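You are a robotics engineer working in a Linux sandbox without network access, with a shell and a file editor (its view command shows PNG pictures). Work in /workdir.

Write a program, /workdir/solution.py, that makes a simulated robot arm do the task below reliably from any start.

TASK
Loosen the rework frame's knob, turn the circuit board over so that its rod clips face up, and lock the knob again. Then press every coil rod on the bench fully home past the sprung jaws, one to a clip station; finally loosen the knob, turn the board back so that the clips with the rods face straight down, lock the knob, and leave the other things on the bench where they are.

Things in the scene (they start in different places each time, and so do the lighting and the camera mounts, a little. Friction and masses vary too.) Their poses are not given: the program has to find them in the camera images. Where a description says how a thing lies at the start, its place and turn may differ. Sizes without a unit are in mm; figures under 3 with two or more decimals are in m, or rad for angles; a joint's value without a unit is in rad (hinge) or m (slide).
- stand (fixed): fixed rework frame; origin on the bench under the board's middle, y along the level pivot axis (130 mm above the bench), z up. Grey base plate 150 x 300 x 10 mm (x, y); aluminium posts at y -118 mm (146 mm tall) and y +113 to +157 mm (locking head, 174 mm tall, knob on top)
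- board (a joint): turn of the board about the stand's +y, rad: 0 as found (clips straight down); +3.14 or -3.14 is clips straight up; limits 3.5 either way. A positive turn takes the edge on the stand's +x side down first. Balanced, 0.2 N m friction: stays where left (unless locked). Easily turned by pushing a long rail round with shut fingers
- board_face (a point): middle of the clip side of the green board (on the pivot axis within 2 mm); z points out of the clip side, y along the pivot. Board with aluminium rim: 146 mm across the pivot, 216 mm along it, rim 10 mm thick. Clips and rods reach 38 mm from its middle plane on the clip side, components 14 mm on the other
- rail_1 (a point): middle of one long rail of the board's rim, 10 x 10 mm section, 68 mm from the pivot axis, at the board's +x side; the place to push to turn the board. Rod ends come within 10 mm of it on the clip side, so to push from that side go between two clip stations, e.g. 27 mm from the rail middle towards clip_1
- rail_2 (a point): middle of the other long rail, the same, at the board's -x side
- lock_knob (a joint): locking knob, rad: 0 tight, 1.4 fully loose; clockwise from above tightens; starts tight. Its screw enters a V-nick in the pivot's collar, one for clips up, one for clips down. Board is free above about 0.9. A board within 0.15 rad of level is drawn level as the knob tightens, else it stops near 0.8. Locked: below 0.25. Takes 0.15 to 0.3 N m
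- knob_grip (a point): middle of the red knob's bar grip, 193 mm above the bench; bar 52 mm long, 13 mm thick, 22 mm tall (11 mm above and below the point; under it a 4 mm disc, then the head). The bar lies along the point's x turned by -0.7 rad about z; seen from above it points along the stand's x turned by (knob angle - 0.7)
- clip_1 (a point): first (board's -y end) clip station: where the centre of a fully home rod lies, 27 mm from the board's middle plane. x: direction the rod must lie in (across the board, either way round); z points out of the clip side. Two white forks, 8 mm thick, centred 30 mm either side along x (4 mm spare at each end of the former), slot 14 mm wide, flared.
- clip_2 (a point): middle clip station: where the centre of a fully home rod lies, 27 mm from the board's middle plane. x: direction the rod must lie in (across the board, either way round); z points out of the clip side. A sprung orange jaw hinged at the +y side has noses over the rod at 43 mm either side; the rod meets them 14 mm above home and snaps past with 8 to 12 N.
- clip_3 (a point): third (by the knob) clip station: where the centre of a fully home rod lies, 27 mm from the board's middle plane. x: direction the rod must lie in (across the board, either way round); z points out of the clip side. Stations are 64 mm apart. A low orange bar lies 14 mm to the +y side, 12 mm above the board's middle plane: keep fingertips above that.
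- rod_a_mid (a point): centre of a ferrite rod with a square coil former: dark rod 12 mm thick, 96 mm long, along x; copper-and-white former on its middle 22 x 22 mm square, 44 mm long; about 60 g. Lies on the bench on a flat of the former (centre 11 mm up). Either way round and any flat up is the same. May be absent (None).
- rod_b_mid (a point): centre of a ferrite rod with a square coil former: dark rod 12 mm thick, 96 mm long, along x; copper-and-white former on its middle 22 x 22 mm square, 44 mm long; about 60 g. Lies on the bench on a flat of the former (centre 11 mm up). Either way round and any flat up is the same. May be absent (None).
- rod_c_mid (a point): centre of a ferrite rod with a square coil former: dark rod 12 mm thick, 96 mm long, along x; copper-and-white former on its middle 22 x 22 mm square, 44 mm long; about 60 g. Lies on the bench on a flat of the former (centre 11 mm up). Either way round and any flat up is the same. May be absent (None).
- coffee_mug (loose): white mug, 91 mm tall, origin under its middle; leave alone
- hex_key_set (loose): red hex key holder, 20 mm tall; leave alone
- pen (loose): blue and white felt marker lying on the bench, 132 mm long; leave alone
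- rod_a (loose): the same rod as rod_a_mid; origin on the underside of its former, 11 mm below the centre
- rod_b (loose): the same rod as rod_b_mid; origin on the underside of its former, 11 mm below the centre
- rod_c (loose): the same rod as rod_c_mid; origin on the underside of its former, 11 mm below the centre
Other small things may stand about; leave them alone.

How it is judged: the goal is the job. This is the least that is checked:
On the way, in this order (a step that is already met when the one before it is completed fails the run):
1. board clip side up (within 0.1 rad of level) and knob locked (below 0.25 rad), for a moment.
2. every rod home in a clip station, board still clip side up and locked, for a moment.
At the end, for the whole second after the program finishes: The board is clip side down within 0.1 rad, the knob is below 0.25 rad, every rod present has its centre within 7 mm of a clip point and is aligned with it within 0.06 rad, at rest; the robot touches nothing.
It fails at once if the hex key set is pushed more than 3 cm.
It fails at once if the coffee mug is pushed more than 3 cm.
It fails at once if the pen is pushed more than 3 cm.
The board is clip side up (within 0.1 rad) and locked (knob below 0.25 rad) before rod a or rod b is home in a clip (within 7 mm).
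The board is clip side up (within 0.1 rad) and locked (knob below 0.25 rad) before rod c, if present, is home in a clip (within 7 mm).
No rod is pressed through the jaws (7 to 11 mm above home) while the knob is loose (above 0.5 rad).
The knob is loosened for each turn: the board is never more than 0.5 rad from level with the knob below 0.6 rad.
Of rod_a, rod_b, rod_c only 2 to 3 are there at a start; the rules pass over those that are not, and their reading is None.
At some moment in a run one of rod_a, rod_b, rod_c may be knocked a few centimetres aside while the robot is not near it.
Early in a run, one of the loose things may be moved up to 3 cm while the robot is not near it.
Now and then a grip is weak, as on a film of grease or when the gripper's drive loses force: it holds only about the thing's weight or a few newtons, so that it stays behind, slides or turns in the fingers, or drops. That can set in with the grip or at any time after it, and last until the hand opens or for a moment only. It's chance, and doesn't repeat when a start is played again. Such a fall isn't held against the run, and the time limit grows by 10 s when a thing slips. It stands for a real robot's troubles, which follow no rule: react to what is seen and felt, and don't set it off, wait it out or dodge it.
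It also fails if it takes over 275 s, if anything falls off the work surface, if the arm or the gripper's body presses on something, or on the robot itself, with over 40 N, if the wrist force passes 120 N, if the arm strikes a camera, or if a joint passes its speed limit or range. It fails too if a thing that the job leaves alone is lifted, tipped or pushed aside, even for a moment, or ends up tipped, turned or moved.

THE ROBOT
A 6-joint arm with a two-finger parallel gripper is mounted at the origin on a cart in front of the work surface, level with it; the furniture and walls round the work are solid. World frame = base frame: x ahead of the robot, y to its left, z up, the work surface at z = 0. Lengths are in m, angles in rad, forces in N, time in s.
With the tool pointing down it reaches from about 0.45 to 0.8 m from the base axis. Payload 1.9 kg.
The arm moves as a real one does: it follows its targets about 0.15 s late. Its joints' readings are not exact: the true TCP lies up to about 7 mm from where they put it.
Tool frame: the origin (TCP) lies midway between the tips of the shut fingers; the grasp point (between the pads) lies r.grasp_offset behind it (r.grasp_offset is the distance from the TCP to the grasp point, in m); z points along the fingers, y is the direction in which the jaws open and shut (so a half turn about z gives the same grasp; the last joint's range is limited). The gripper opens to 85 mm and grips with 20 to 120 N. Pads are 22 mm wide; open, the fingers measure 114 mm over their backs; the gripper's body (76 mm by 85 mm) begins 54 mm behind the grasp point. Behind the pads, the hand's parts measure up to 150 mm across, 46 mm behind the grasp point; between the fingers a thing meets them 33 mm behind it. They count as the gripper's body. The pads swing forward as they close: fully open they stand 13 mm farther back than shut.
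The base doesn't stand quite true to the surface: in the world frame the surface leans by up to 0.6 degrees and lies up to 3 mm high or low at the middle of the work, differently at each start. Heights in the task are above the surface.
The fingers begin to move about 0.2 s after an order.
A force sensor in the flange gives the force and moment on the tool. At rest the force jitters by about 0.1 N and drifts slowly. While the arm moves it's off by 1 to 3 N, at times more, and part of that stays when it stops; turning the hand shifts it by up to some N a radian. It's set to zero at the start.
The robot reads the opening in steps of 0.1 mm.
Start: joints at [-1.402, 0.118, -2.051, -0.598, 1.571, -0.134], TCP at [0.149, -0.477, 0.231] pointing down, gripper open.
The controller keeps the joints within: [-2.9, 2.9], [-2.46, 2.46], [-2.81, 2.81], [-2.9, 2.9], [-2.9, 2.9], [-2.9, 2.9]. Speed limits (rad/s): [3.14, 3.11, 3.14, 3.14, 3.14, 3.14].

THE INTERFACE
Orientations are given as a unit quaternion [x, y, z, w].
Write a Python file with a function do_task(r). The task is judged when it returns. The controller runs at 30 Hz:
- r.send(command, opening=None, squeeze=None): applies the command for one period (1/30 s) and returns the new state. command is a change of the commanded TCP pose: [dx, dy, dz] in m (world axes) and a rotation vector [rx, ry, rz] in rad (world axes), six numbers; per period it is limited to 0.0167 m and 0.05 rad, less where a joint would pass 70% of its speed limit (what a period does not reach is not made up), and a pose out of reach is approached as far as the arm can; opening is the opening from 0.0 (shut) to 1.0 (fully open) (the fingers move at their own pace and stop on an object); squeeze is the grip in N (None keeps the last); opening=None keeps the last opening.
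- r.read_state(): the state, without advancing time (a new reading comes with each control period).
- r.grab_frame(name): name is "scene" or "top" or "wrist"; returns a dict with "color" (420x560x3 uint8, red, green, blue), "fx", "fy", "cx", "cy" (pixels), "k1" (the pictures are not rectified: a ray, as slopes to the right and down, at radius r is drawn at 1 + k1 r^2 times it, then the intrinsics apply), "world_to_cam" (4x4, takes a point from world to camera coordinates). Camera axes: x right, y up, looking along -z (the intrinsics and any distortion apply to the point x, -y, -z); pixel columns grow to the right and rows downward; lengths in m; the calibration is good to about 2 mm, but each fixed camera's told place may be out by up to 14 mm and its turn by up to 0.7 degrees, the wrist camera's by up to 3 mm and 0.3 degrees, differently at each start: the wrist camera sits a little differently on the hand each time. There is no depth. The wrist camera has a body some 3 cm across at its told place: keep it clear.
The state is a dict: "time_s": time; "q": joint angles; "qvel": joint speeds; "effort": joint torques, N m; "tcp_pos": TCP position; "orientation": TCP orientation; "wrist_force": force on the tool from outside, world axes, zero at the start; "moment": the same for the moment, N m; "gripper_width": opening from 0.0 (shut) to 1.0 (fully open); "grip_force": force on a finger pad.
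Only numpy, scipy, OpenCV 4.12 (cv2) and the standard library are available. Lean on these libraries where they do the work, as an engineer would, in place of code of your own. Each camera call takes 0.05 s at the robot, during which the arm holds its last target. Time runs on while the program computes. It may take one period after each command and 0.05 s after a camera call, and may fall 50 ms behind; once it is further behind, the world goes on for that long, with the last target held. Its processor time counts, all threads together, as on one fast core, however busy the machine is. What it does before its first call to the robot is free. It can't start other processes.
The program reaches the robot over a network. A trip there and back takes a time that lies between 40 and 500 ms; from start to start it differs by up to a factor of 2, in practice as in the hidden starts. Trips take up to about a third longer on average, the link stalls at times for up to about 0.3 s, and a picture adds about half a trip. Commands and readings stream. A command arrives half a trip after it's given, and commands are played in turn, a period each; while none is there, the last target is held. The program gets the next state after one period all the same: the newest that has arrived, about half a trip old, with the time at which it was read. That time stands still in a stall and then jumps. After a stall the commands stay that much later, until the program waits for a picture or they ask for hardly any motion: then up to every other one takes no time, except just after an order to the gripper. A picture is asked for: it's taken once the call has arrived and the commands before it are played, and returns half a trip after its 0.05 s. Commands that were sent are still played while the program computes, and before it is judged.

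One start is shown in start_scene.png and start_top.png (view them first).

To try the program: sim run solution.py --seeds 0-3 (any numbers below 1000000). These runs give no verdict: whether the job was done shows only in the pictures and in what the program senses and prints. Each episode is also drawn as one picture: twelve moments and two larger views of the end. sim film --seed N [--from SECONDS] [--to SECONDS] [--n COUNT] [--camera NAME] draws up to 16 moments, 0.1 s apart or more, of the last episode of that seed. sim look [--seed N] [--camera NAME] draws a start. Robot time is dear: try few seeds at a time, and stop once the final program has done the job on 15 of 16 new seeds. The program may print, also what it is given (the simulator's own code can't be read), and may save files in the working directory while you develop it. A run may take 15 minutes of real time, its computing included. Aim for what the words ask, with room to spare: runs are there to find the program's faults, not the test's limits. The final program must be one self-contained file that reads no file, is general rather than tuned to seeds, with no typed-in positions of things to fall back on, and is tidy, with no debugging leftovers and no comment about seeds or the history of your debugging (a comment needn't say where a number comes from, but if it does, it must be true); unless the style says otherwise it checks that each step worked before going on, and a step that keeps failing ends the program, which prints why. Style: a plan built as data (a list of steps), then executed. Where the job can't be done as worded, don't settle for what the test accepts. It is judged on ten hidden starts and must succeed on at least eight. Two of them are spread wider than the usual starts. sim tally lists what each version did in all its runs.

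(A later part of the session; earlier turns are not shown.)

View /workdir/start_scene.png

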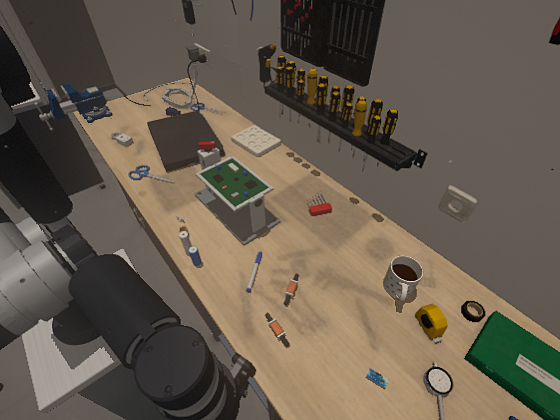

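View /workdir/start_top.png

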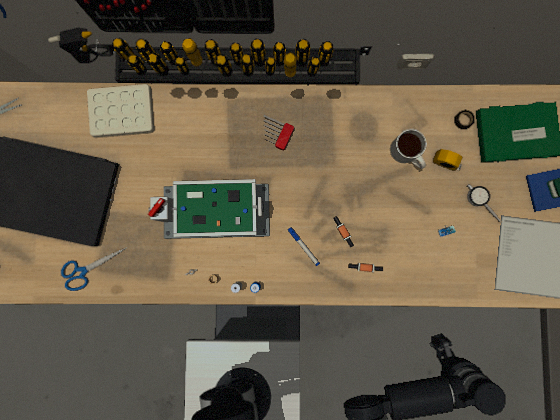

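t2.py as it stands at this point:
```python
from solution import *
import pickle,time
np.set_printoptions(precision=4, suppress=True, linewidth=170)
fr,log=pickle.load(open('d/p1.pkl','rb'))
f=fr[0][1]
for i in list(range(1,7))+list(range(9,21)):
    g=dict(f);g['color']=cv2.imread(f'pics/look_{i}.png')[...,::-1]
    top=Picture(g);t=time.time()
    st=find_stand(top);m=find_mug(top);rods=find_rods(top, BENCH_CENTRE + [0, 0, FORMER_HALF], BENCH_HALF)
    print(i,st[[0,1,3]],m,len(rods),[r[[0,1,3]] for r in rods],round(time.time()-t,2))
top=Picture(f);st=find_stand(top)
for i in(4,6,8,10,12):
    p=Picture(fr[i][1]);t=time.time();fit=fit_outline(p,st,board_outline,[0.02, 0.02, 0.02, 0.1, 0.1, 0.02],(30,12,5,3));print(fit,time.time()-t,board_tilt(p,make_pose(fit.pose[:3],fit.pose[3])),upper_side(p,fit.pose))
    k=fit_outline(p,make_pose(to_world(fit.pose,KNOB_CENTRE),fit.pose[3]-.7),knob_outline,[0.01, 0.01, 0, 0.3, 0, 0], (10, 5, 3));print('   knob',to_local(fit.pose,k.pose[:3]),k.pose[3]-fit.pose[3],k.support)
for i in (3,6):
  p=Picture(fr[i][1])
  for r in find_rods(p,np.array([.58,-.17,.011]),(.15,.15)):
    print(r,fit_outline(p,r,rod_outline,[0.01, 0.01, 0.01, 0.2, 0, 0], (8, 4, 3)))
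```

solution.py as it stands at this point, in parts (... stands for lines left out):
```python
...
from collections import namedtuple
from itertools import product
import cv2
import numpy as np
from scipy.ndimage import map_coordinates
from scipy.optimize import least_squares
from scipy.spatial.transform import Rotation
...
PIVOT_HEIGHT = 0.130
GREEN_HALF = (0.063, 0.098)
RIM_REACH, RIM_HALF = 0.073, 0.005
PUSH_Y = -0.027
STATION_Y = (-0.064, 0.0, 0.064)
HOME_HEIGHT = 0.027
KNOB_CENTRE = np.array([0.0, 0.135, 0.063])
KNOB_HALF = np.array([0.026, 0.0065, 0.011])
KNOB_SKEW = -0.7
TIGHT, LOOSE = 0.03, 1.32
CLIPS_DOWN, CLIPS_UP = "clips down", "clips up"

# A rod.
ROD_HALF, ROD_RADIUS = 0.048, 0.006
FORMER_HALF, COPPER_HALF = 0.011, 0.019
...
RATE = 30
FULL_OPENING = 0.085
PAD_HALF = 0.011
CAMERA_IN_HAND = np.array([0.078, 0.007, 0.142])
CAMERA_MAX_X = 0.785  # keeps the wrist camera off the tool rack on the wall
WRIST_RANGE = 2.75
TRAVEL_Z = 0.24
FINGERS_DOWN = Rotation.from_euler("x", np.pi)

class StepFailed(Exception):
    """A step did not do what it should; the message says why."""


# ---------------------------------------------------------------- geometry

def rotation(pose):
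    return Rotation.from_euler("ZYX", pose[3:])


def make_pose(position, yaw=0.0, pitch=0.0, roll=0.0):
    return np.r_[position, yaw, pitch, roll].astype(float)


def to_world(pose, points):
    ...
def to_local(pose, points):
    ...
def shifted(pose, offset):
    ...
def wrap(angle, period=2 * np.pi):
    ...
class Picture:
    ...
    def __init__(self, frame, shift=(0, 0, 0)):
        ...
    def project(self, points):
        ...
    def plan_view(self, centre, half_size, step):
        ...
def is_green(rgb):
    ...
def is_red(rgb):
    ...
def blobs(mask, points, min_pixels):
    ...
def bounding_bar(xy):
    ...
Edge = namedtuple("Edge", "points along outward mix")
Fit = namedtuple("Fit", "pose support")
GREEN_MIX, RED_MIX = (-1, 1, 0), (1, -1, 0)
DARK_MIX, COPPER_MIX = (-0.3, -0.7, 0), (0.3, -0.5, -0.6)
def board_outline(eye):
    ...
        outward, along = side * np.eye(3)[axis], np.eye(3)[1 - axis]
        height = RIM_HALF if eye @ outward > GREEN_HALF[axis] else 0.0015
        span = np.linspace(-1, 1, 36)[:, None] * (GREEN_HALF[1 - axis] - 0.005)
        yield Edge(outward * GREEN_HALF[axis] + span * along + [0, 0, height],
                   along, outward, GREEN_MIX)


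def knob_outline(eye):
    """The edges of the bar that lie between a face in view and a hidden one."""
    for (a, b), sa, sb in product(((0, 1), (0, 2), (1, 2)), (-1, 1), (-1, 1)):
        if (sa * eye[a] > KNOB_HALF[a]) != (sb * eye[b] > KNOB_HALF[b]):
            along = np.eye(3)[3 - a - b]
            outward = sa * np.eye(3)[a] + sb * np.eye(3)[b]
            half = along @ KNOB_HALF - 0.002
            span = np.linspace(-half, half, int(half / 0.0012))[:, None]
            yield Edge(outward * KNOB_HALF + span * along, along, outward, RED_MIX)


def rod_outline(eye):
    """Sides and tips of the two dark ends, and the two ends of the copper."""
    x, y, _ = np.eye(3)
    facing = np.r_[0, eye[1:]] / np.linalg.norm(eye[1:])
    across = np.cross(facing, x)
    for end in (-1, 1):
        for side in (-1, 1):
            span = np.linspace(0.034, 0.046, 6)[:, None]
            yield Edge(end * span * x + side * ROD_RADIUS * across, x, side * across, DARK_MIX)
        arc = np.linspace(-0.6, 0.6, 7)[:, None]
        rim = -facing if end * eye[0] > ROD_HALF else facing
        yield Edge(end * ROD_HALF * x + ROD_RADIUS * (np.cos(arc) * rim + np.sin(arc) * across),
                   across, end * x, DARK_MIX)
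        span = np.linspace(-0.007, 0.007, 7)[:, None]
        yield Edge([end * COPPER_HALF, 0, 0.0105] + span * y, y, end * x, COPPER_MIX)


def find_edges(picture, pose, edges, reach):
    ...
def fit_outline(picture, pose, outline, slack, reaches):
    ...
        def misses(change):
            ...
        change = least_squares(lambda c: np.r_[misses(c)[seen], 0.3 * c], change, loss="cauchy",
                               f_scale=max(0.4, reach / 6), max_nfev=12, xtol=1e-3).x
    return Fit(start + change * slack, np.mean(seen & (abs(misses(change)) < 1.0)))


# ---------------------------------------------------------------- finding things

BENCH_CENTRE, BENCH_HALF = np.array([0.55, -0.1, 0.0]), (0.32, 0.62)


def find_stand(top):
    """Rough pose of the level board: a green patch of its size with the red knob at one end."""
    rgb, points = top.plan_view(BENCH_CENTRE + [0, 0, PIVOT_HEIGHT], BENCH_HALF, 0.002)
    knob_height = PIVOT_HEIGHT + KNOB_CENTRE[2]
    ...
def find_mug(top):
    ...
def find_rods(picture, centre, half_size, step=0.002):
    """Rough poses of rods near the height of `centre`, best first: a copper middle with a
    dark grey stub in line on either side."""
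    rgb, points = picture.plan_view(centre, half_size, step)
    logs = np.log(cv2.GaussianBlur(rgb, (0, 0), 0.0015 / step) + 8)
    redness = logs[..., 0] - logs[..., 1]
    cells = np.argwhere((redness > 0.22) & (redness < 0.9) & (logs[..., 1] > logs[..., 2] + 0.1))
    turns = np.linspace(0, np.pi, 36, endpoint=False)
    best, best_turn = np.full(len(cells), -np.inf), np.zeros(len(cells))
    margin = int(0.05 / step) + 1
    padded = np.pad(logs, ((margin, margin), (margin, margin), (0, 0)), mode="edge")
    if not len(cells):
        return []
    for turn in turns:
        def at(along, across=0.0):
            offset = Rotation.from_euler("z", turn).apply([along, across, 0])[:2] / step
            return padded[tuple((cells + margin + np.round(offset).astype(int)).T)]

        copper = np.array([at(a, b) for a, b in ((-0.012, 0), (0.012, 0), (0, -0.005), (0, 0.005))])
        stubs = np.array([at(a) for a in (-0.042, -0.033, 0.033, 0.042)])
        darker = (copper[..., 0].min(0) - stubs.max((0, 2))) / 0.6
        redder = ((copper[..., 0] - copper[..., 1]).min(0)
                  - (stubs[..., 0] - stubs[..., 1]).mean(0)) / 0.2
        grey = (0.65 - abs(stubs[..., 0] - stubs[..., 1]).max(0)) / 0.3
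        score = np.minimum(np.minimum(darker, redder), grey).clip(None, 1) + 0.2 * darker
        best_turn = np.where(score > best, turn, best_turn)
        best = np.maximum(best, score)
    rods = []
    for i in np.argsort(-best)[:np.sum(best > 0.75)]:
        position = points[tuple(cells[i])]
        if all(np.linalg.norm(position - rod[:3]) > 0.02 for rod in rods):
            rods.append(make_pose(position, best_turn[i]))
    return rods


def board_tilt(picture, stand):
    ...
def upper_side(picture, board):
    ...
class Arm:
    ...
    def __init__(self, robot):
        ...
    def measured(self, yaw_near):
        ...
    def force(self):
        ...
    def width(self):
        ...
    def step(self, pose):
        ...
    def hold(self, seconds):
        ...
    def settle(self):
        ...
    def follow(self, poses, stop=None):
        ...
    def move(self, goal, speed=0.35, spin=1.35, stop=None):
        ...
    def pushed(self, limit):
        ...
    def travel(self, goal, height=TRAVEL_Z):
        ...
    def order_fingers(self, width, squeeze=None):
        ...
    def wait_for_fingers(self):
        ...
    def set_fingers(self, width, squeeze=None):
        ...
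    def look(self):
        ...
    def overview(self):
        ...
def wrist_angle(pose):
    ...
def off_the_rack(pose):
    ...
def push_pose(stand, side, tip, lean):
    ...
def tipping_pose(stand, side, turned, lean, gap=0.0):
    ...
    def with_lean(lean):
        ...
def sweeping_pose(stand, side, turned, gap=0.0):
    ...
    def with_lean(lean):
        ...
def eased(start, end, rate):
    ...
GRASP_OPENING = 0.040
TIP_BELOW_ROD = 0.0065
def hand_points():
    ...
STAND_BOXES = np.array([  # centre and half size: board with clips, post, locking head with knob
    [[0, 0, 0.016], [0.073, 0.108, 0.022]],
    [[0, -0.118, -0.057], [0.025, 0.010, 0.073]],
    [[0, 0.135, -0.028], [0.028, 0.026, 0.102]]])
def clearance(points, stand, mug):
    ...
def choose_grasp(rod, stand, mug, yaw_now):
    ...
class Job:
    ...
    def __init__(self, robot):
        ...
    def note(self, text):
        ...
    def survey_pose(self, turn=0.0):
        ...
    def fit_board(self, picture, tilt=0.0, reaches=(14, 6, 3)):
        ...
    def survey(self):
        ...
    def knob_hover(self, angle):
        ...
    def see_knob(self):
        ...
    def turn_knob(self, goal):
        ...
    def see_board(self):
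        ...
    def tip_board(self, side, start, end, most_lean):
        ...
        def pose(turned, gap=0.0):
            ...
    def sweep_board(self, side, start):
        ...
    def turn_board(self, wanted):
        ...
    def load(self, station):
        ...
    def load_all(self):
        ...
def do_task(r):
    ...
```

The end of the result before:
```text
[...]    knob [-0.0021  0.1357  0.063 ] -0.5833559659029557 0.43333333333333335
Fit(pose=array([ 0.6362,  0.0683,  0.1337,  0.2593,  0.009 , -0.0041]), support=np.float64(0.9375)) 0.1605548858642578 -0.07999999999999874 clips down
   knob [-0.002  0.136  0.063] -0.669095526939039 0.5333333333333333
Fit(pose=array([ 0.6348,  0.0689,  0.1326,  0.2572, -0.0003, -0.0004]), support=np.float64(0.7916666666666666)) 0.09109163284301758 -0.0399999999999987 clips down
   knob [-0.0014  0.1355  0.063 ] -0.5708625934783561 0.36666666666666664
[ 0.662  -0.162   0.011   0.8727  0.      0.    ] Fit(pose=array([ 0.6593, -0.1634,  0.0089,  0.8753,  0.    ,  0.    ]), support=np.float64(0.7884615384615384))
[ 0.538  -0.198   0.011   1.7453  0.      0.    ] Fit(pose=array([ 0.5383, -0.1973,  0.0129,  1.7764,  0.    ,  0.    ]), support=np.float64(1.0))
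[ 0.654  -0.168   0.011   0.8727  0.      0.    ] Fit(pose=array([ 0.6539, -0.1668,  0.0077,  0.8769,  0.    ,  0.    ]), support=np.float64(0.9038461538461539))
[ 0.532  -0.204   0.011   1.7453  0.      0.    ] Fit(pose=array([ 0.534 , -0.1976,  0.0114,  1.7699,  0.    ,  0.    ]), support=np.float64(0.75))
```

```bash
cd /workdir; cat > viz.py <<'E'
from solution import *
import pickle,time
np.set_printoptions(precision=4, suppress=True, linewidth=170)
def overlay(p,pose,outline,half=45,k=6):
    P=np.vstack([e.points for e in outline(to_local(pose,p.eye))]);u=p.project(to_world(pose,P));c=np.round(p.project(pose[:3])).astype(int)
    im=cv2.copyMakeBorder(p.rgb[...,::-1].astype(np.uint8),200,200,200,200,0)[c[1]+200-half:c[1]+200+half,c[0]+200-half:c[0]+200+half]
    im=cv2.resize(im,None,fx=k,fy=k,interpolation=cv2.INTER_CUBIC)
    for q in u: cv2.circle(im,tuple(np.round((q-c+half+.5)*k-.5).astype(int)),2,(255,255,0),-1)
    return im
def grid(ims,n):
    ims=ims+[ims[0]*0]*(-len(ims)%n);return np.vstack([np.hstack(ims[i:i+n]) for i in range(0,len(ims),n)])
E
cat > t3.py <<'E'
from viz import *
fr,log=pickle.load(open('d/p1.pkl','rb'))
st=find_stand(Picture(fr[0][1]));ims=[]
for i in(4,6,8,10):
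    p=Picture(fr[i][1]);fit=fit_outline(p,st,board_outline,[0.02, 0.02, 0.02, 0.1, 0.1, 0.02],(30,12,5,3))
    k=fit_outline(p,make_pose(to_world(fit.pose,KNOB_CENTRE),fit.pose[3]-.7),knob_outline,[0.01, 0.01, 0, 0.3, 0, 0], (10, 5, 3));ims.append(overlay(p,k.pose,knob_outline))
p=Picture(fr[3][1])
for r in find_rods(p,np.array([.58,-.17,.011]),(.15,.15)):
    ims.append(overlay(p,fit_outline(p,r,rod_outline,[0.01, 0.01, 0.01, 0.2, 0, 0], (8, 4, 3)).pose,rod_outline))
cv2.imwrite('m.png',grid(ims,3))
E
python3 t3.py
```

View /workdir/m.png

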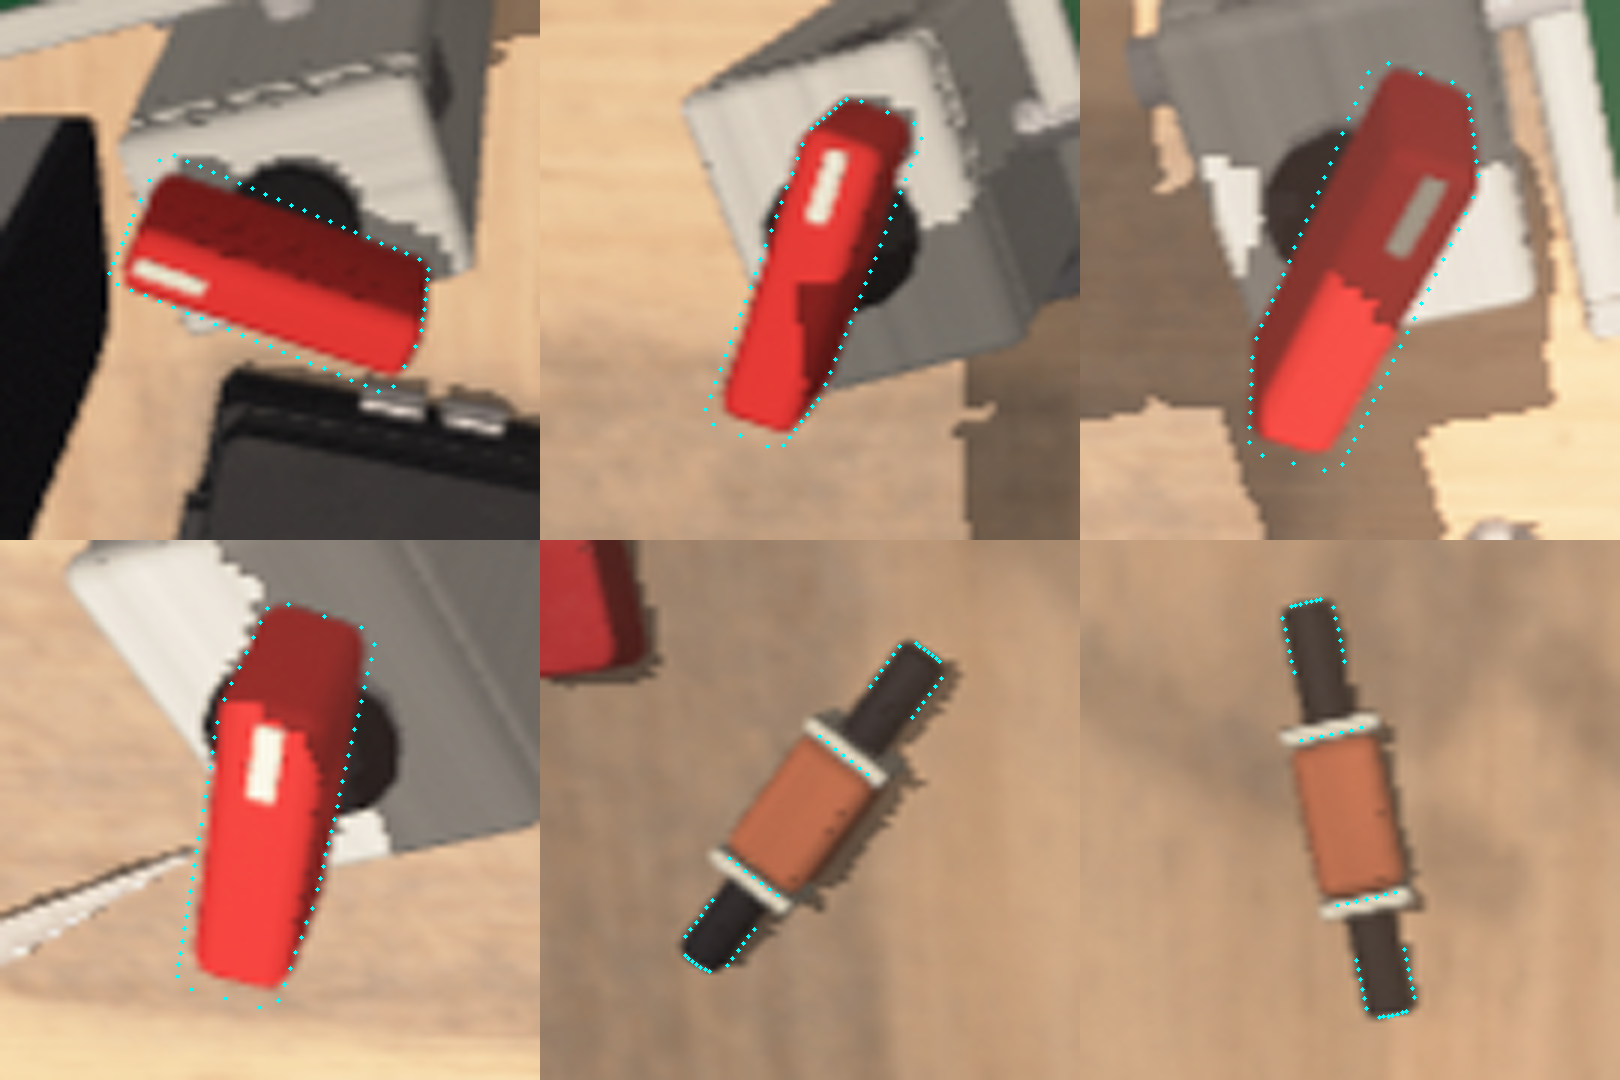

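```bash
cd /workdir; python3 - <<'E'
s=open('solution.py').read()
a=s.index('def knob_outline');b=s.index('def rod_outline')
s=s[:a]+'''def knob_outline(eye):
    """The rounded edges of the bar that lie between a face in view and a hidden one."""
    core = KNOB_HALF - KNOB_ROUNDING
    for (a, b), sa, sb in product(((0, 1), (0, 2), (1, 2)), (-1, 1), (-1, 1)):
        if (sa * eye[a] > KNOB_HALF[a]) != (sb * eye[b] > KNOB_HALF[b]):
            along = np.eye(3)[3 - a - b]
            corner = sa * np.eye(3)[a] + sb * np.eye(3)[b]
            outward = np.cross(along, eye - corner * core)
            outward *= np.sign(outward @ corner) / np.linalg.norm(outward)
            half = along @ core
            span = np.linspace(-half, half, int(half / 0.001))[:, None]
            yield Edge(corner * core + KNOB_ROUNDING * outward + span * along, along, outward, RED_MIX)


'''+s[b:]
s=s.replace("KNOB_SKEW = -0.7","KNOB_ROUNDING = 0.003\nKNOB_SKEW = -0.7")
s=s.replace('''def rotation(pose):
    return Rotation.from_euler("ZYX", pose[3:])
''','''def rotation(pose):
    return Rotation.from_euler("ZYX", pose[3:])
''')
s=s.replace("""        score = np.minimum(np.minimum(darker, redder), grey).clip(None, 1) + 0.2 * darker
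""","""        flanges = [np.max([at(end * a)[:, 2] for a in (0.018, 0.021, 0.024)], 0) for end in (-1, 1)]
        whiter = (np.min(flanges, 0) - copper[2:, :, 2].mean(0)) / 0.15
        score = np.min([darker, redder, grey, whiter], 0).clip(None, 1) + 0.2 * darker
""")
open('solution.py','w').write(s)
E
cat > t3.py <<'E'
from viz import *
import solution as S
fr,log=pickle.load(open('d/p1.pkl','rb'))
st=find_stand(Picture(fr[0][1]));ims=[]
for i in(4,6,8,10):
    p=Picture(fr[i][1]);fit=fit_outline(p,st,board_outline,[0.02, 0.02, 0.02, 0.1, 0.1, 0.02],(30,12,5,3))
    for rr in(.002,.003,.004):
      S.KNOB_ROUNDING=rr
      k=fit_outline(p,make_pose(to_world(fit.pose,KNOB_CENTRE),fit.pose[3]-.7),knob_outline,[0.01, 0.01, 0.01, 0.3, 0, 0], (10, 5, 3));print(i,rr,to_local(fit.pose,k.pose[:3]),k.pose[3]-fit.pose[3],k.support)
f=fr[0][1]
for i in list(range(1,7))+list(range(9,21)):
    g=dict(f);g['color']=cv2.imread(f'pics/look_{i}.png')[...,::-1]
    top=Picture(g);rods=find_rods(top, BENCH_CENTRE + [0, 0, FORMER_HALF], BENCH_HALF)
    print(i,len(rods),[(r[:2],round(float(fit_outline(top,r,rod_outline,[.005,.005,0,.1,0,0],(2,2)).support),2)) for r in rods])
E
python3 t3.py
```

```text
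4 0.002 [0.0033 0.1402 0.0535] -0.6326385795976577 1.0
4 0.003 [0.0018 0.1377 0.0578] -0.6355206094428192 1.0
4 0.004 [0.0002 0.135  0.0624] -0.6388540566457621 1.0
6 0.002 [-0.0037  0.1413  0.0475] -0.6373525688845901 0.7837837837837838
6 0.003 [-0.0023  0.139   0.053 ] -0.6373196358196302 0.7941176470588235
6 0.004 [-0.0141  0.1661 -0.0134] -0.6334257556751135 0.7666666666666667
8 0.002 [-0.0073  0.1364  0.054 ] -0.6341203890655405 0.918918918918919
8 0.003 [-0.0035  0.1357  0.0594] -0.6347046490709898 0.9411764705882353
8 0.004 [-0.0003  0.135   0.064 ] -0.6348143876974086 0.95
10 0.002 [-0.0053  0.1394  0.0565] -0.6381310014400858 0.8918918918918919
10 0.003 [-0.0028  0.1369  0.0598] -0.6397717146915528 0.9117647058823529
10 0.004 [-0.0004  0.1344  0.0632] -0.639461841585947 0.9
1 3 [(array([ 0.524, -0.176]), 0.9), (array([ 0.562, -0.368]), 0.79), (array([ 0.644, -0.14 ]), 0.94)]
2 2 [(array([ 0.41 , -0.222]), 0.83), (array([ 0.594, -0.13 ]), 0.85)]
3 3 [(array([ 0.526, -0.158]), 1.0), (array([ 0.506, -0.298]), 0.92), (array([ 0.408, -0.196]), 1.0)]
4 4 [(array([ 0.574, -0.096]), 0.94), (array([ 0.322, -0.208]), 1.0), (array([ 0.848, -0.112]), 0.58), (array([ 0.868, -0.104]), 0.81)]
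5 4 [(array([ 0.536, -0.42 ]), 0.87), (array([ 0.488, -0.214]), 0.87), (array([ 0.506, -0.138]), 0.94), (array([ 0.862, -0.118]), 0.38)]
6 3 [(array([ 0.664, -0.128]), 0.87), (array([ 0.43 , -0.266]), 1.0), (array([ 0.372, -0.184]), 1.0)]
9 3 [(array([ 0.612, -0.126]), 1.0), (array([ 0.38 , -0.366]), 0.87), (array([ 0.484, -0.176]), 1.0)]
10 4 [(array([ 0.534, -0.134]), 1.0), (array([ 0.334, -0.286]), 0.96), (array([ 0.486, -0.238]), 1.0), (array([ 0.862, -0.11 ]), 0.27)]
11 3 [(array([ 0.374, -0.27 ]), 0.87), (array([ 0.528, -0.278]), 0.87), (array([ 0.518, -0.168]), 0.87)]
12 2 [(array([ 0.646, -0.114]), 0.87), (array([ 0.404, -0.172]), 0.87)]
13 4 [(array([ 0.37 , -0.504]), 0.92), (array([ 0.306, -0.304]), 1.0), (array([ 0.568, -0.142]), 1.0), (array([ 0.856, -0.136]), 0.65)]
14 4 [(array([ 0.45, -0.06]), 0.87), (array([ 0.356, -0.292]), 0.94), (array([ 0.62 , -0.252]), 0.87), (array([ 0.868, -0.124]), 0.65)]
15 3 [(array([ 0.604, -0.132]), 0.94), (array([ 0.504, -0.234]), 1.0), (array([ 0.462, -0.466]), 1.0)]
16 5 [(array([ 0.502, -0.144]), 0.92), (array([ 0.492, -0.264]), 0.96), (array([ 0.396, -0.324]), 0.92), (array([ 0.856, -0.116]), 0.27), (array([0.866, 0.328]), 0.4)]
17 3 [(array([ 0.388, -0.126]), 1.0), (array([ 0.6  , -0.248]), 0.87), (array([ 0.432, -0.342]), 1.0)]
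18 3 [(array([ 0.49 , -0.396]), 0.87), (array([ 0.612, -0.18 ]), 0.88), (array([ 0.456, -0.18 ]), 1.0)]
19 3 [(array([ 0.592, -0.2  ]), 1.0), (array([ 0.394, -0.272]), 0.92), (array([ 0.402, -0.34 ]), 1.0)]
20 3 [(array([ 0.476, -0.176]), 0.92), (array([ 0.386, -0.314]), 0.88), (array([ 0.868, -0.13 ]), 0.6)]
```

```bash
cd /workdir; sed -i 's/KNOB_ROUNDING = 0.003/KNOB_ROUNDING = 0.004/; s/np.array(\[0.55, -0.1, 0.0\]), (0.32, 0.62)/np.array([0.515, -0.12, 0.0]), (0.275, 0.60)/' solution.py; cat solution.py wrap.py > dev.py; time sim run dev.py --seeds 3
```

```text
seed 3: ran (26.54 s, 0.05 s of it while the program computed)
  peaks (forces smoothed over 0.04 s; joint_speed as a share of its limit): {'wrist_N': 40.68, 'joint_speed': 0.52}
  printed:
       0.0 s  stand [0.6184 0.0528 0.13   0.0512 0.     0.    ] mug [ 0.679 -0.398] rods [array([ 0.546 , -0.17  ,  0.011 ,  1.3963,  0.    ,  0.    ]), array([ 0.526 , -0.314 ,  0.011 ,  2.7053,  0.    ,  0.    ]), array([ 0.426 , -0.21  ,  0.011 ,  1.0472,  0.    ,  0.    ])]
       3.5 s  board Fit(pose=array([ 0.62  ,  0.0587,  0.1336,  0.0374, -0.0208,  0.0003]), support=np.float64(1.0))
       6.9 s  board Fit(pose=array([ 0.6211,  0.0576,  0.1337,  0.0375, -0.0162, -0.0026]), support=np.float64(1.0))
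       9.1 s  board Fit(pose=array([ 0.6201,  0.0577,  0.1338,  0.0371, -0.0173, -0.0002]), support=np.float64(1.0))
       9.1 s  calib [0.6206 0.0582 0.0005 0.0005] [ 0. -0.  0.  0. -0. -0.]
      10.6 s  knob [-0.0021  0.1355  0.063 ] 0.018 1.00
      16.2 s  knob [-0.0018  0.1354  0.063 ] 1.320 1.00
    Traceback (most recent call last):
      File "/workdir/dev.py", line 761, in do_task
        try: _do(rec)
             ~~~^^^^^
      File "/workdir/dev.py", line 740, in do_task
        job.turn_board(CLIPS_UP)
        ~~~~~~~~~~~~~~^^^^^^^^^^
      File "/workdir/dev.py", line 676, in turn_board
        self.sweep_board(side, 0.9)
        ~~~~~~~~~~~~~~~~^^^^^^^^^^^
      File "/workdir/dev.py", line 670, in sweep_board
        raise StepFailed("the board does not give way")
    program.StepFailed: the board does not give way
    
    KEY 0.4357_282.5
seed 3 drawn, picture: /workdir/pics/film_2_3.png
1 run

real	2m10.598s
user	0m0.143s
sys	0m0.061s
```

```bash
cd /workdir; cat > lg.py <<'E'
import sys
from viz import *
fr,log=pickle.load(open(f'd/{sys.argv[1]}.pkl','rb'))
a,b,k=float(sys.argv[2]),float(sys.argv[3]),int(sys.argv[4])
c=np.zeros(3)+fr[0][2]['tcp_pos']
for i,(cmd,op,s) in enumerate(log):
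    c=c+cmd[:3]
    if a<=s['time_s']<=b and i%k==0:
        e=(Rotation.from_quat(s['orientation'])*FINGERS_DOWN.inv()).as_euler('ZYX')
        print('%.2f'%s['time_s'],np.round(s['tcp_pos']*1000,1),np.round(e,3),'F',np.round(s['wrist_force'],1),'M',np.round(s['moment'],2),'w %.1f g %.0f'%(s['gripper_width']*85,s['grip_force']),np.round(cmd[:3]*3e4))
E
python3 lg.py 0.4357_282.5 10.5 27 5; sim film --seed 3 --from 18 --to 26.5 --n 16 --camera scene
```

```text
10.69 [615.4 192.6 232.4] [-0.634 -0.001  0.   ] F [-1.2 -0.1 -0.7] M [ 0.    0.01 -0.01] w 44.9 g 0 [ -4.   2. -25.]
10.87 [616.8 193.3 232.1] [-0.637 -0.005  0.004] F [-0.9 -0.1 -0.2] M [ 0.01 -0.01 -0.  ] w 44.9 g 0 [ -4.   2. -25.]
11.03 [615.1 193.5 226.6] [-0.64  -0.002  0.001] F [-0.9 -0.  -0.2] M [ 0.01  0.   -0.  ] w 44.9 g 0 [  0.   0. -20.]
11.20 [614.1 193.7 221.6] [-0.643 -0.002 -0.   ] F [-0.6  0.7  0. ] M [ 0.02  0.01 -0.  ] w 44.9 g 0 [  0.   0. -60.]
11.36 [614.  193.7 216.3] [-0.644 -0.002 -0.   ] F [-1.   0.5  0.4] M [ 0.01  0.   -0.  ] w 44.9 g 0 [  0.   0. -60.]
11.53 [613.7 193.7 206.6] [-0.644 -0.001 -0.001] F [-1.1  0.3 -0.1] M [ 0.01  0.01 -0.  ] w 44.9 g 0 [  0.   0. -40.]
11.68 [613.6 193.6 197. ] [-0.644 -0.001 -0.001] F [-0.8  0.2 -0.6] M [ 0.01 -0.   -0.01] w 44.9 g 0 [0. 0. 0.]
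11.87 [613.4 193.6 191.6] [-0.644 -0.    -0.002] F [-0.6  0.1 -0.8] M [ 0.01  0.01 -0.01] w 44.9 g 0 [0. 0. 0.]
12.03 [613.8 193.7 191.9] [-0.644 -0.002 -0.001] F [-0.9  0.2 -0.5] M [ 0.01  0.   -0.01] w 23.1 g 0 [0. 0. 0.]
12.20 [613.8 193.6 192. ] [-0.644 -0.002 -0.001] F [-12.   -3.   10.7] M [-0.52  2.1  -0.07] w 11.6 g 55 [0. 0. 0.]
12.37 [613.8 193.5 192. ] [-0.644 -0.002 -0.001] F [-11.8  -2.9  11.3] M [-0.48  2.12 -0.07] w 11.6 g 55 [0. 0. 0.]
12.53 [613.8 193.6 192. ] [-0.64  -0.002 -0.001] F [-11.9  -2.8  11.4] M [-0.47  2.11 -0.12] w 11.6 g 55 [0. 0. 0.]
12.69 [613.9 193.6 192. ] [-0.561 -0.002 -0.001] F [-12.3  -2.2  11.1] M [-0.46  2.14 -0.14] w 11.6 g 55 [0. 0. 0.]
12.87 [613.9 193.6 192. ] [-0.418 -0.002 -0.002] F [-11.8  -1.9   9.5] M [-0.36  2.01 -0.14] w 11.6 g 55 [0. 0. 0.]
12.99 [613.9 193.6 192. ] [-0.308 -0.002 -0.001] F [-12.4  -1.3  11. ] M [-0.34  2.16 -0.14] w 11.6 g 55 [0. 0. 0.]
13.20 [613.9 193.6 192. ] [-0.124 -0.002 -0.002] F [-13.   -0.7  10.8] M [-0.23  2.17 -0.14] w 11.6 g 55 [0. 0. 0.]
13.36 [613.9 193.7 192. ] [ 0.017 -0.002 -0.002] F [-12.2  -2.2  11.6] M [-0.46  2.07 -0.14] w 11.6 g 55 [0. 0. 0.]
13.53 [613.9 193.7 192. ] [ 0.165 -0.002 -0.002] F [-12.7  -1.9   9.7] M [-0.35  2.09 -0.13] w 11.6 g 55 [0. 0. 0.]
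13.69 [613.9 193.7 192. ] [ 0.313 -0.002 -0.003] F [-13.8  -1.2  11.2] M [-0.23  2.11 -0.15] w 11.6 g 55 [0. 0. 0.]
13.86 [613.9 193.7 192. ] [ 0.461 -0.002 -0.003] F [-13.9  -1.1  10.9] M [-0.14  2.12 -0.14] w 11.6 g 55 [0. 0. 0.]
14.03 [613.9 193.8 192. ] [ 0.592 -0.001 -0.003] F [-14.5  -0.8  11.4] M [-0.32  2.07 -0.13] w 11.6 g 55 [0. 0. 0.]
14.20 [613.9 193.8 192. ] [ 0.646 -0.001 -0.003] F [-13.6  -0.8  10.9] M [-0.27  2.07 -0.12] w 11.6 g 55 [0. 0. 0.]
14.37 [613.9 193.8 192. ] [ 0.654 -0.001 -0.003] F [-13.4  -1.   11.2] M [-0.27  2.08 -0.13] w 11.6 g 55 [0. 0. 0.]
14.53 [613.9 193.8 192. ] [ 0.655 -0.001 -0.003] F [-13.4  -0.9  10.8] M [-0.27  2.08 -0.12] w 11.6 g 55 [0. 0. 0.]
14.68 [613.8 193.8 191.9] [ 0.655 -0.001 -0.003] F [-8.9  2.8 -1.6] M [ 0.57  1.19 -0.02] w 13.1 g 5 [0. 0. 0.]
14.86 [613.6 193.7 191.5] [ 0.657 -0.    -0.003] F [-2.2 -1.1 -0.4] M [-0.01  0.03 -0.  ] w 38.4 g 0 [0. 0. 0.]
14.93 [613.6 193.7 191.5] [ 0.657 -0.    -0.003] F [-2.4 -0.8 -0.3] M [-0.    0.02  0.  ] w 44.9 g 0 [ 0.  0. 64.]
15.20 [613.6 194.  191.5] [ 0.658 -0.001 -0.002] F [-2.2 -1.  -0.4] M [-0.01  0.03  0.  ] w 44.9 g 0 [ 0.  0. 86.]
15.36 [613.3 194.  191.5] [ 0.658 -0.    -0.001] F [-1.9 -0.6 -0.1] M [-0.01 -0.   -0.  ] w 44.9 g 0 [ 0.  0. 86.]
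15.53 [612.4 193.9 201.6] [0.658 0.003 0.001] F [-1.7 -0.7 -0.9] M [-0.01  0.03  0.01] w 44.9 g 0 [0. 0. 0.]
15.69 [613.6 194.1 218.9] [ 0.659 -0.002 -0.001] F [-1.4 -0.8 -0.9] M [-0.01  0.02  0.01] w 44.9 g 0 [0. 0. 0.]
15.86 [614.  194.2 230.6] [ 0.659 -0.004 -0.002] F [-2.6 -0.6 -0.8] M [-0.    0.03  0.01] w 44.9 g 0 [0. 0. 0.]
16.02 [613.4 194.1 231.4] [ 0.659 -0.001 -0.001] F [-2.5 -1.  -1. ] M [-0.01  0.02 -0.  ] w 44.9 g 0 [0. 0. 0.]
16.32 [613.5 194.1 231.6] [ 0.659 -0.001 -0.001] F [-2.5 -0.6 -0.5] M [-0.    0.02 -0.  ] w 44.9 g 0 [ 0.  0. 26.]
16.49 [613.3 194.1 232.5] [ 0.659 -0.    -0.   ] F [-2.4 -0.8 -1.2] M [-0.01  0.03 -0.  ] w 43.6 g 0 [ 0.  0. 26.]
16.66 [613.6 194.2 237.2] [ 0.659 -0.001 -0.001] F [-2.5 -0.7 -0.5] M [-0.01  0.03  0.01] w 19.3 g 0 [ 23. -43.   0.]
16.82 [614.9 191.6 240.5] [ 0.652 -0.002 -0.001] F [-2.2  0.1 -1.7] M [0.03 0.05 0.01] w 0.0 g 0 [  79. -150.    0.]
16.98 [622.6 177.2 243.6] [ 0.593 -0.006 -0.003] F [-2.9 -0.1 -0.4] M [0.04 0.05 0.01] w 0.0 g 0 [ 135. -257.    0.]
17.15 [639.5 145.1 243.1] [ 0.468 -0.005 -0.002] F [-2.2  1.8 -1.7] M [ 0.05  0.05 -0.  ] w 0.0 g 0 [ 146. -279.    0.]
17.31 [662.5 101.8 243.2] [ 0.301 -0.005 -0.002] F [-1.2 -0.9 -2.1] M [-0.01  0.01 -0.  ] w 0.0 g 0 [  90. -172.    0.]
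17.48 [683.8  60.1 242.9] [ 0.143 -0.004 -0.001] F [-0.8 -0.4 -1.6] M [-0.04  0.   -0.  ] w 0.0 g 0 [ 34. -64.   0.]
17.66 [695.3  37.6 242.5] [ 0.058 -0.004 -0.001] F [-1.1 -1.4 -0.4] M [-0.05 -0.01  0.  ] w 0.0 g 0 [  0.   0. -71.]
17.82 [697.5  33.7 238.3] [ 0.039 -0.001 -0.   ] F [-1.7  0.4  0.2] M [-0.    0.02 -0.01] w 0.0 g 0 [   0.    0. -189.]
17.99 [698.9  33.7 218.3] [ 0.037 -0.005 -0.001] F [-0.7  0.1 -0.1] M [0.   0.02 0.  ] w 0.0 g 0 [   0.    0. -189.]
18.15 [698.4  33.7 188.5] [ 0.037 -0.002 -0.   ] F [-0.8 -1.5 -0.2] M [ 0.    0.01 -0.  ] w 0.0 g 0 [  0.   0. -95.]
18.32 [697.7  33.7 161.9] [ 0.037  0.002 -0.   ] F [-0.9  0.7  0.3] M [ 0.    0.01 -0.  ] w 0.0 g 0 [  0.   0. -13.]
18.48 [697.9  33.7 152.9] [ 0.037  0.    -0.   ] F [-1.6  0.2 -0.3] M [ 0.01  0.02 -0.01] w 0.0 g 0 [  0.   0. -39.]
18.65 [698.3  33.7 148.2] [ 0.037 -0.003 -0.   ] F [-1.7  0.4 -0.1] M [ 0.01  0.01 -0.01] w 0.0 g 0 [  0.   0. -26.]
18.82 [697.8  33.8 140.9] [ 0.037 -0.     0.   ] F [-1.5  0.  -0.6] M [ 0.    0.02 -0.  ] w 0.0 g 0 [  1.   0. -16.]
18.99 [698.   33.8 138.2] [ 0.037 -0.001  0.   ] F [-4.4  0.   2.8] M [ 0.01  0.59 -0.  ] w 0.0 g 1 [ -0.  -0. -35.]
19.15 [698.3  33.8 134.9] [ 0.037 -0.002  0.   ] F [-3.1  0.5  2.6] M [ 0.09  0.37 -0.  ] w -0.0 g 1 [ -4.  -0. -39.]
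19.32 [698.2  33.8 128.6] [ 0.037 -0.003  0.   ] F [0.9 0.1 2.7] M [ 0.09 -0.37 -0.  ] w -0.0 g 2 [ -8.  -0. -38.]
19.48 [697.3  33.7 122.1] [ 0.036 -0.002  0.   ] F [2.8 0.6 1.9] M [ 0.21 -0.76 -0.01] w -0.0 g 2 [-12.  -0. -37.]
19.65 [695.3  33.5 115.3] [ 0.036 -0.001  0.   ] F [3.5 1.1 2.7] M [ 0.19 -0.86 -0.01] w -0.0 g 2 [-15.  -1. -36.]
19.82 [693.   33.3 109. ] [ 0.036 -0.001  0.   ] F [3.9 0.1 2. ] M [ 0.16 -0.92 -0.01] w -0.0 g 2 [-19.  -1. -34.]
19.99 [690.   33.2 102.8] [ 0.035 -0.     0.   ] F [3.6 0.8 1.3] M [ 0.1  -0.97  0.  ] w -0.0 g 2 [-22.  -1. -32.]
20.15 [686.7  33.   97.4] [ 0.035 -0.     0.   ] F [ 3.2 -0.1  0.3] M [ 0.08 -1.02 -0.01] w -0.0 g 2 [-25.  -1. -30.]
20.32 [682.5  32.9  91.8] [0.034 0.    0.   ] F [ 3.6  0.7 -0.1] M [ 0.06 -1.05 -0.  ] w -0.0 g 2 [-17.  -1. -17.]
20.48 [678.9  32.7  87.8] [0.034 0.001 0.   ] F [ 3.8  0.1 -0.4] M [ 0.04 -1.03  0.  ] w 0.0 g 2 [-3. -0. -3.]
20.66 [676.8  32.6  85.5] [0.033 0.002 0.   ] F [ 3.5 -0.3 -0.7] M [ 0.01 -0.97  0.  ] w 0.0 g 2 [  0.   0. 117.]
20.81 [674.7  32.7  89.1] [0.035 0.009 0.001] F [-1.4 -0.2 -1.6] M [ 0.01  0.01 -0.  ] w 0.0 g 0 [  0.   0. 141.]
20.99 [674.8  32.7 115.9] [0.035 0.006 0.001] F [-1.9  0.6  0.2] M [0.   0.01 0.  ] w 0.0 g 0 [ 0.  0. 23.]
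21.15 [676.2  32.6 132.3] [0.035 0.001 0.   ] F [-1.7  0.1  0.1] M [ 0.    0.01 -0.01] w 0.0 g 0 [  0.   0. 113.]
21.31 [675.7  32.7 141.5] [0.035 0.005 0.001] F [-1.6  0.2 -2.2] M [ 0.01  0.01 -0.  ] w 0.0 g 0 [  0.   0. 180.]
21.48 [676.3  32.6 167.6] [0.035 0.004 0.001] F [-0.4  1.3 -0.8] M [0.01 0.01 0.01] w 0.0 g 0 [  0.   0. 158.]
21.65 [677.   32.6 197.4] [0.035 0.001 0.   ] F [-1.6  0.1 -0.2] M [ 0.01  0.02 -0.  ] w 0.0 g 0 [ 0.  0. 45.]
21.82 [677.3  32.6 217. ] [ 0.036 -0.002 -0.   ] F [-1.6 -0.5  0.4] M [0.01 0.01 0.  ] w 0.0 g 0 [-95.  -4.   0.]
21.98 [672.1  32.8 220.4] [ 0.037 -0.     0.   ] F [-0.8  0.4 -0.8] M [ 0.01 -0.03  0.01] w 0.0 g 0 [-215.   -8.    0.]
22.15 [646.8  32.  219.3] [0.037 0.004 0.001] F [-0.5 -0.7 -1.1] M [ 0.01 -0.04  0.  ] w 0.0 g 0 [-286.  -11.    0.]
22.32 [603.5  30.3 219.9] [0.037 0.004 0.001] F [-3.   1.   0.2] M [ 0.01  0.02 -0.01] w 0.0 g 0 [-167.   -6.    0.]
22.48 [567.6  29.1 220.6] [0.037 0.003 0.   ] F [-3.4 -0.1  1.6] M [-0.    0.06  0.  ] w 0.0 g 0 [-48.  -2.   0.]
22.64 [548.2  28.4 220.7] [0.037 0.002 0.   ] F [-1.7  0.1  0.1] M [ 0.01  0.07 -0.01] w 0.0 g 0 [  0.   0. -35.]
22.81 [544.5  28.  219. ] [ 0.037 -0.002 -0.   ] F [-1.5  0.3 -0.5] M [0.01 0.03 0.01] w 0.0 g 0 [  0.   0. -35.]
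22.98 [544.   27.9 213.2] [ 0.036 -0.003 -0.   ] F [-1.2 -0.  -0.2] M [ 0.    0.01 -0.  ] w 0.0 g 0 [  0.   0. -35.]
23.16 [543.6  27.9 206. ] [ 0.036 -0.     0.   ] F [-1.3  0.  -0.5] M [0.01 0.02 0.  ] w 0.0 g 0 [  0.   0. -75.]
23.32 [544.2  27.8 200.5] [ 0.036 -0.003 -0.   ] F [-1.  -0.5  0.5] M [-0.01  0.01 -0.01] w 0.0 g 0 [   0.    0. -100.]
23.48 [543.7  27.9 185.6] [ 0.036 -0.001  0.   ] F [-1.4  0.8 -0.5] M [0.01 0.01 0.01] w 0.0 g 0 [16.  1.  0.]
23.66 [543.5  27.9 173.9] [0.036 0.003 0.001] F [-1.1  0.1  0.5] M [ 0.    0.01 -0.01] w 0.0 g 0 [49.  2.  0.]
23.82 [550.   27.4 173.5] [ 0.036 -0.     0.   ] F [-1.3  0.6  0. ] M [ 0.    0.02 -0.  ] w 0.0 g 0 [49.  2.  0.]
23.98 [558.7  26.8 174.6] [ 0.035 -0.003 -0.   ] F [-1.6 -0.2 -0.5] M [0.   0.01 0.  ] w 0.0 g 0 [11.  0. 11.]
24.15 [562.5  26.8 176.7] [ 0.035 -0.005 -0.   ] F [-29.5   2.6  25.4] M [0.52 4.84 0.05] w -0.0 g 14 [-20. -18.  -8.]
24.31 [563.5  26.8 177.7] [ 0.035 -0.007 -0.001] F [-23.7   4.4  21.2] M [0.85 3.82 0.07] w -0.0 g 11 [0. 0. 0.]
24.48 [562.2  26.7 176.3] [ 0.035 -0.003 -0.   ] F [-1.8 -0.1 -0.8] M [ 0.    0.02 -0.01] w 0.0 g 0 [0. 0. 0.]
24.66 [561.4  26.8 175.4] [ 0.035 -0.003 -0.   ] F [-1.7  0.1 -0.2] M [-0.    0.01  0.  ] w 0.0 g 0 [0. 0. 0.]
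24.82 [561.   26.8 174.9] [ 0.035 -0.002 -0.   ] F [-1.7  0.1 -0.5] M [ 0.    0.02 -0.  ] w 0.0 g 0 [ 0.  0. 94.]
24.98 [558.7  26.6 176.7] [0.034 0.006 0.001] F [-2.   1.4 -2.4] M [ 0.01  0.03 -0.  ] w 0.0 g 0 [  0.   0. 164.]
25.16 [559.6  26.3 200.7] [ 0.034  0.003 -0.   ] F [-1.3  0.4 -1.3] M [ 0.01  0.01 -0.01] w 0.0 g 0 [ 0.  0. 47.]
picture: /workdir/pics/part_0_3.png
```

View /workdir/pics/part_0_3.png

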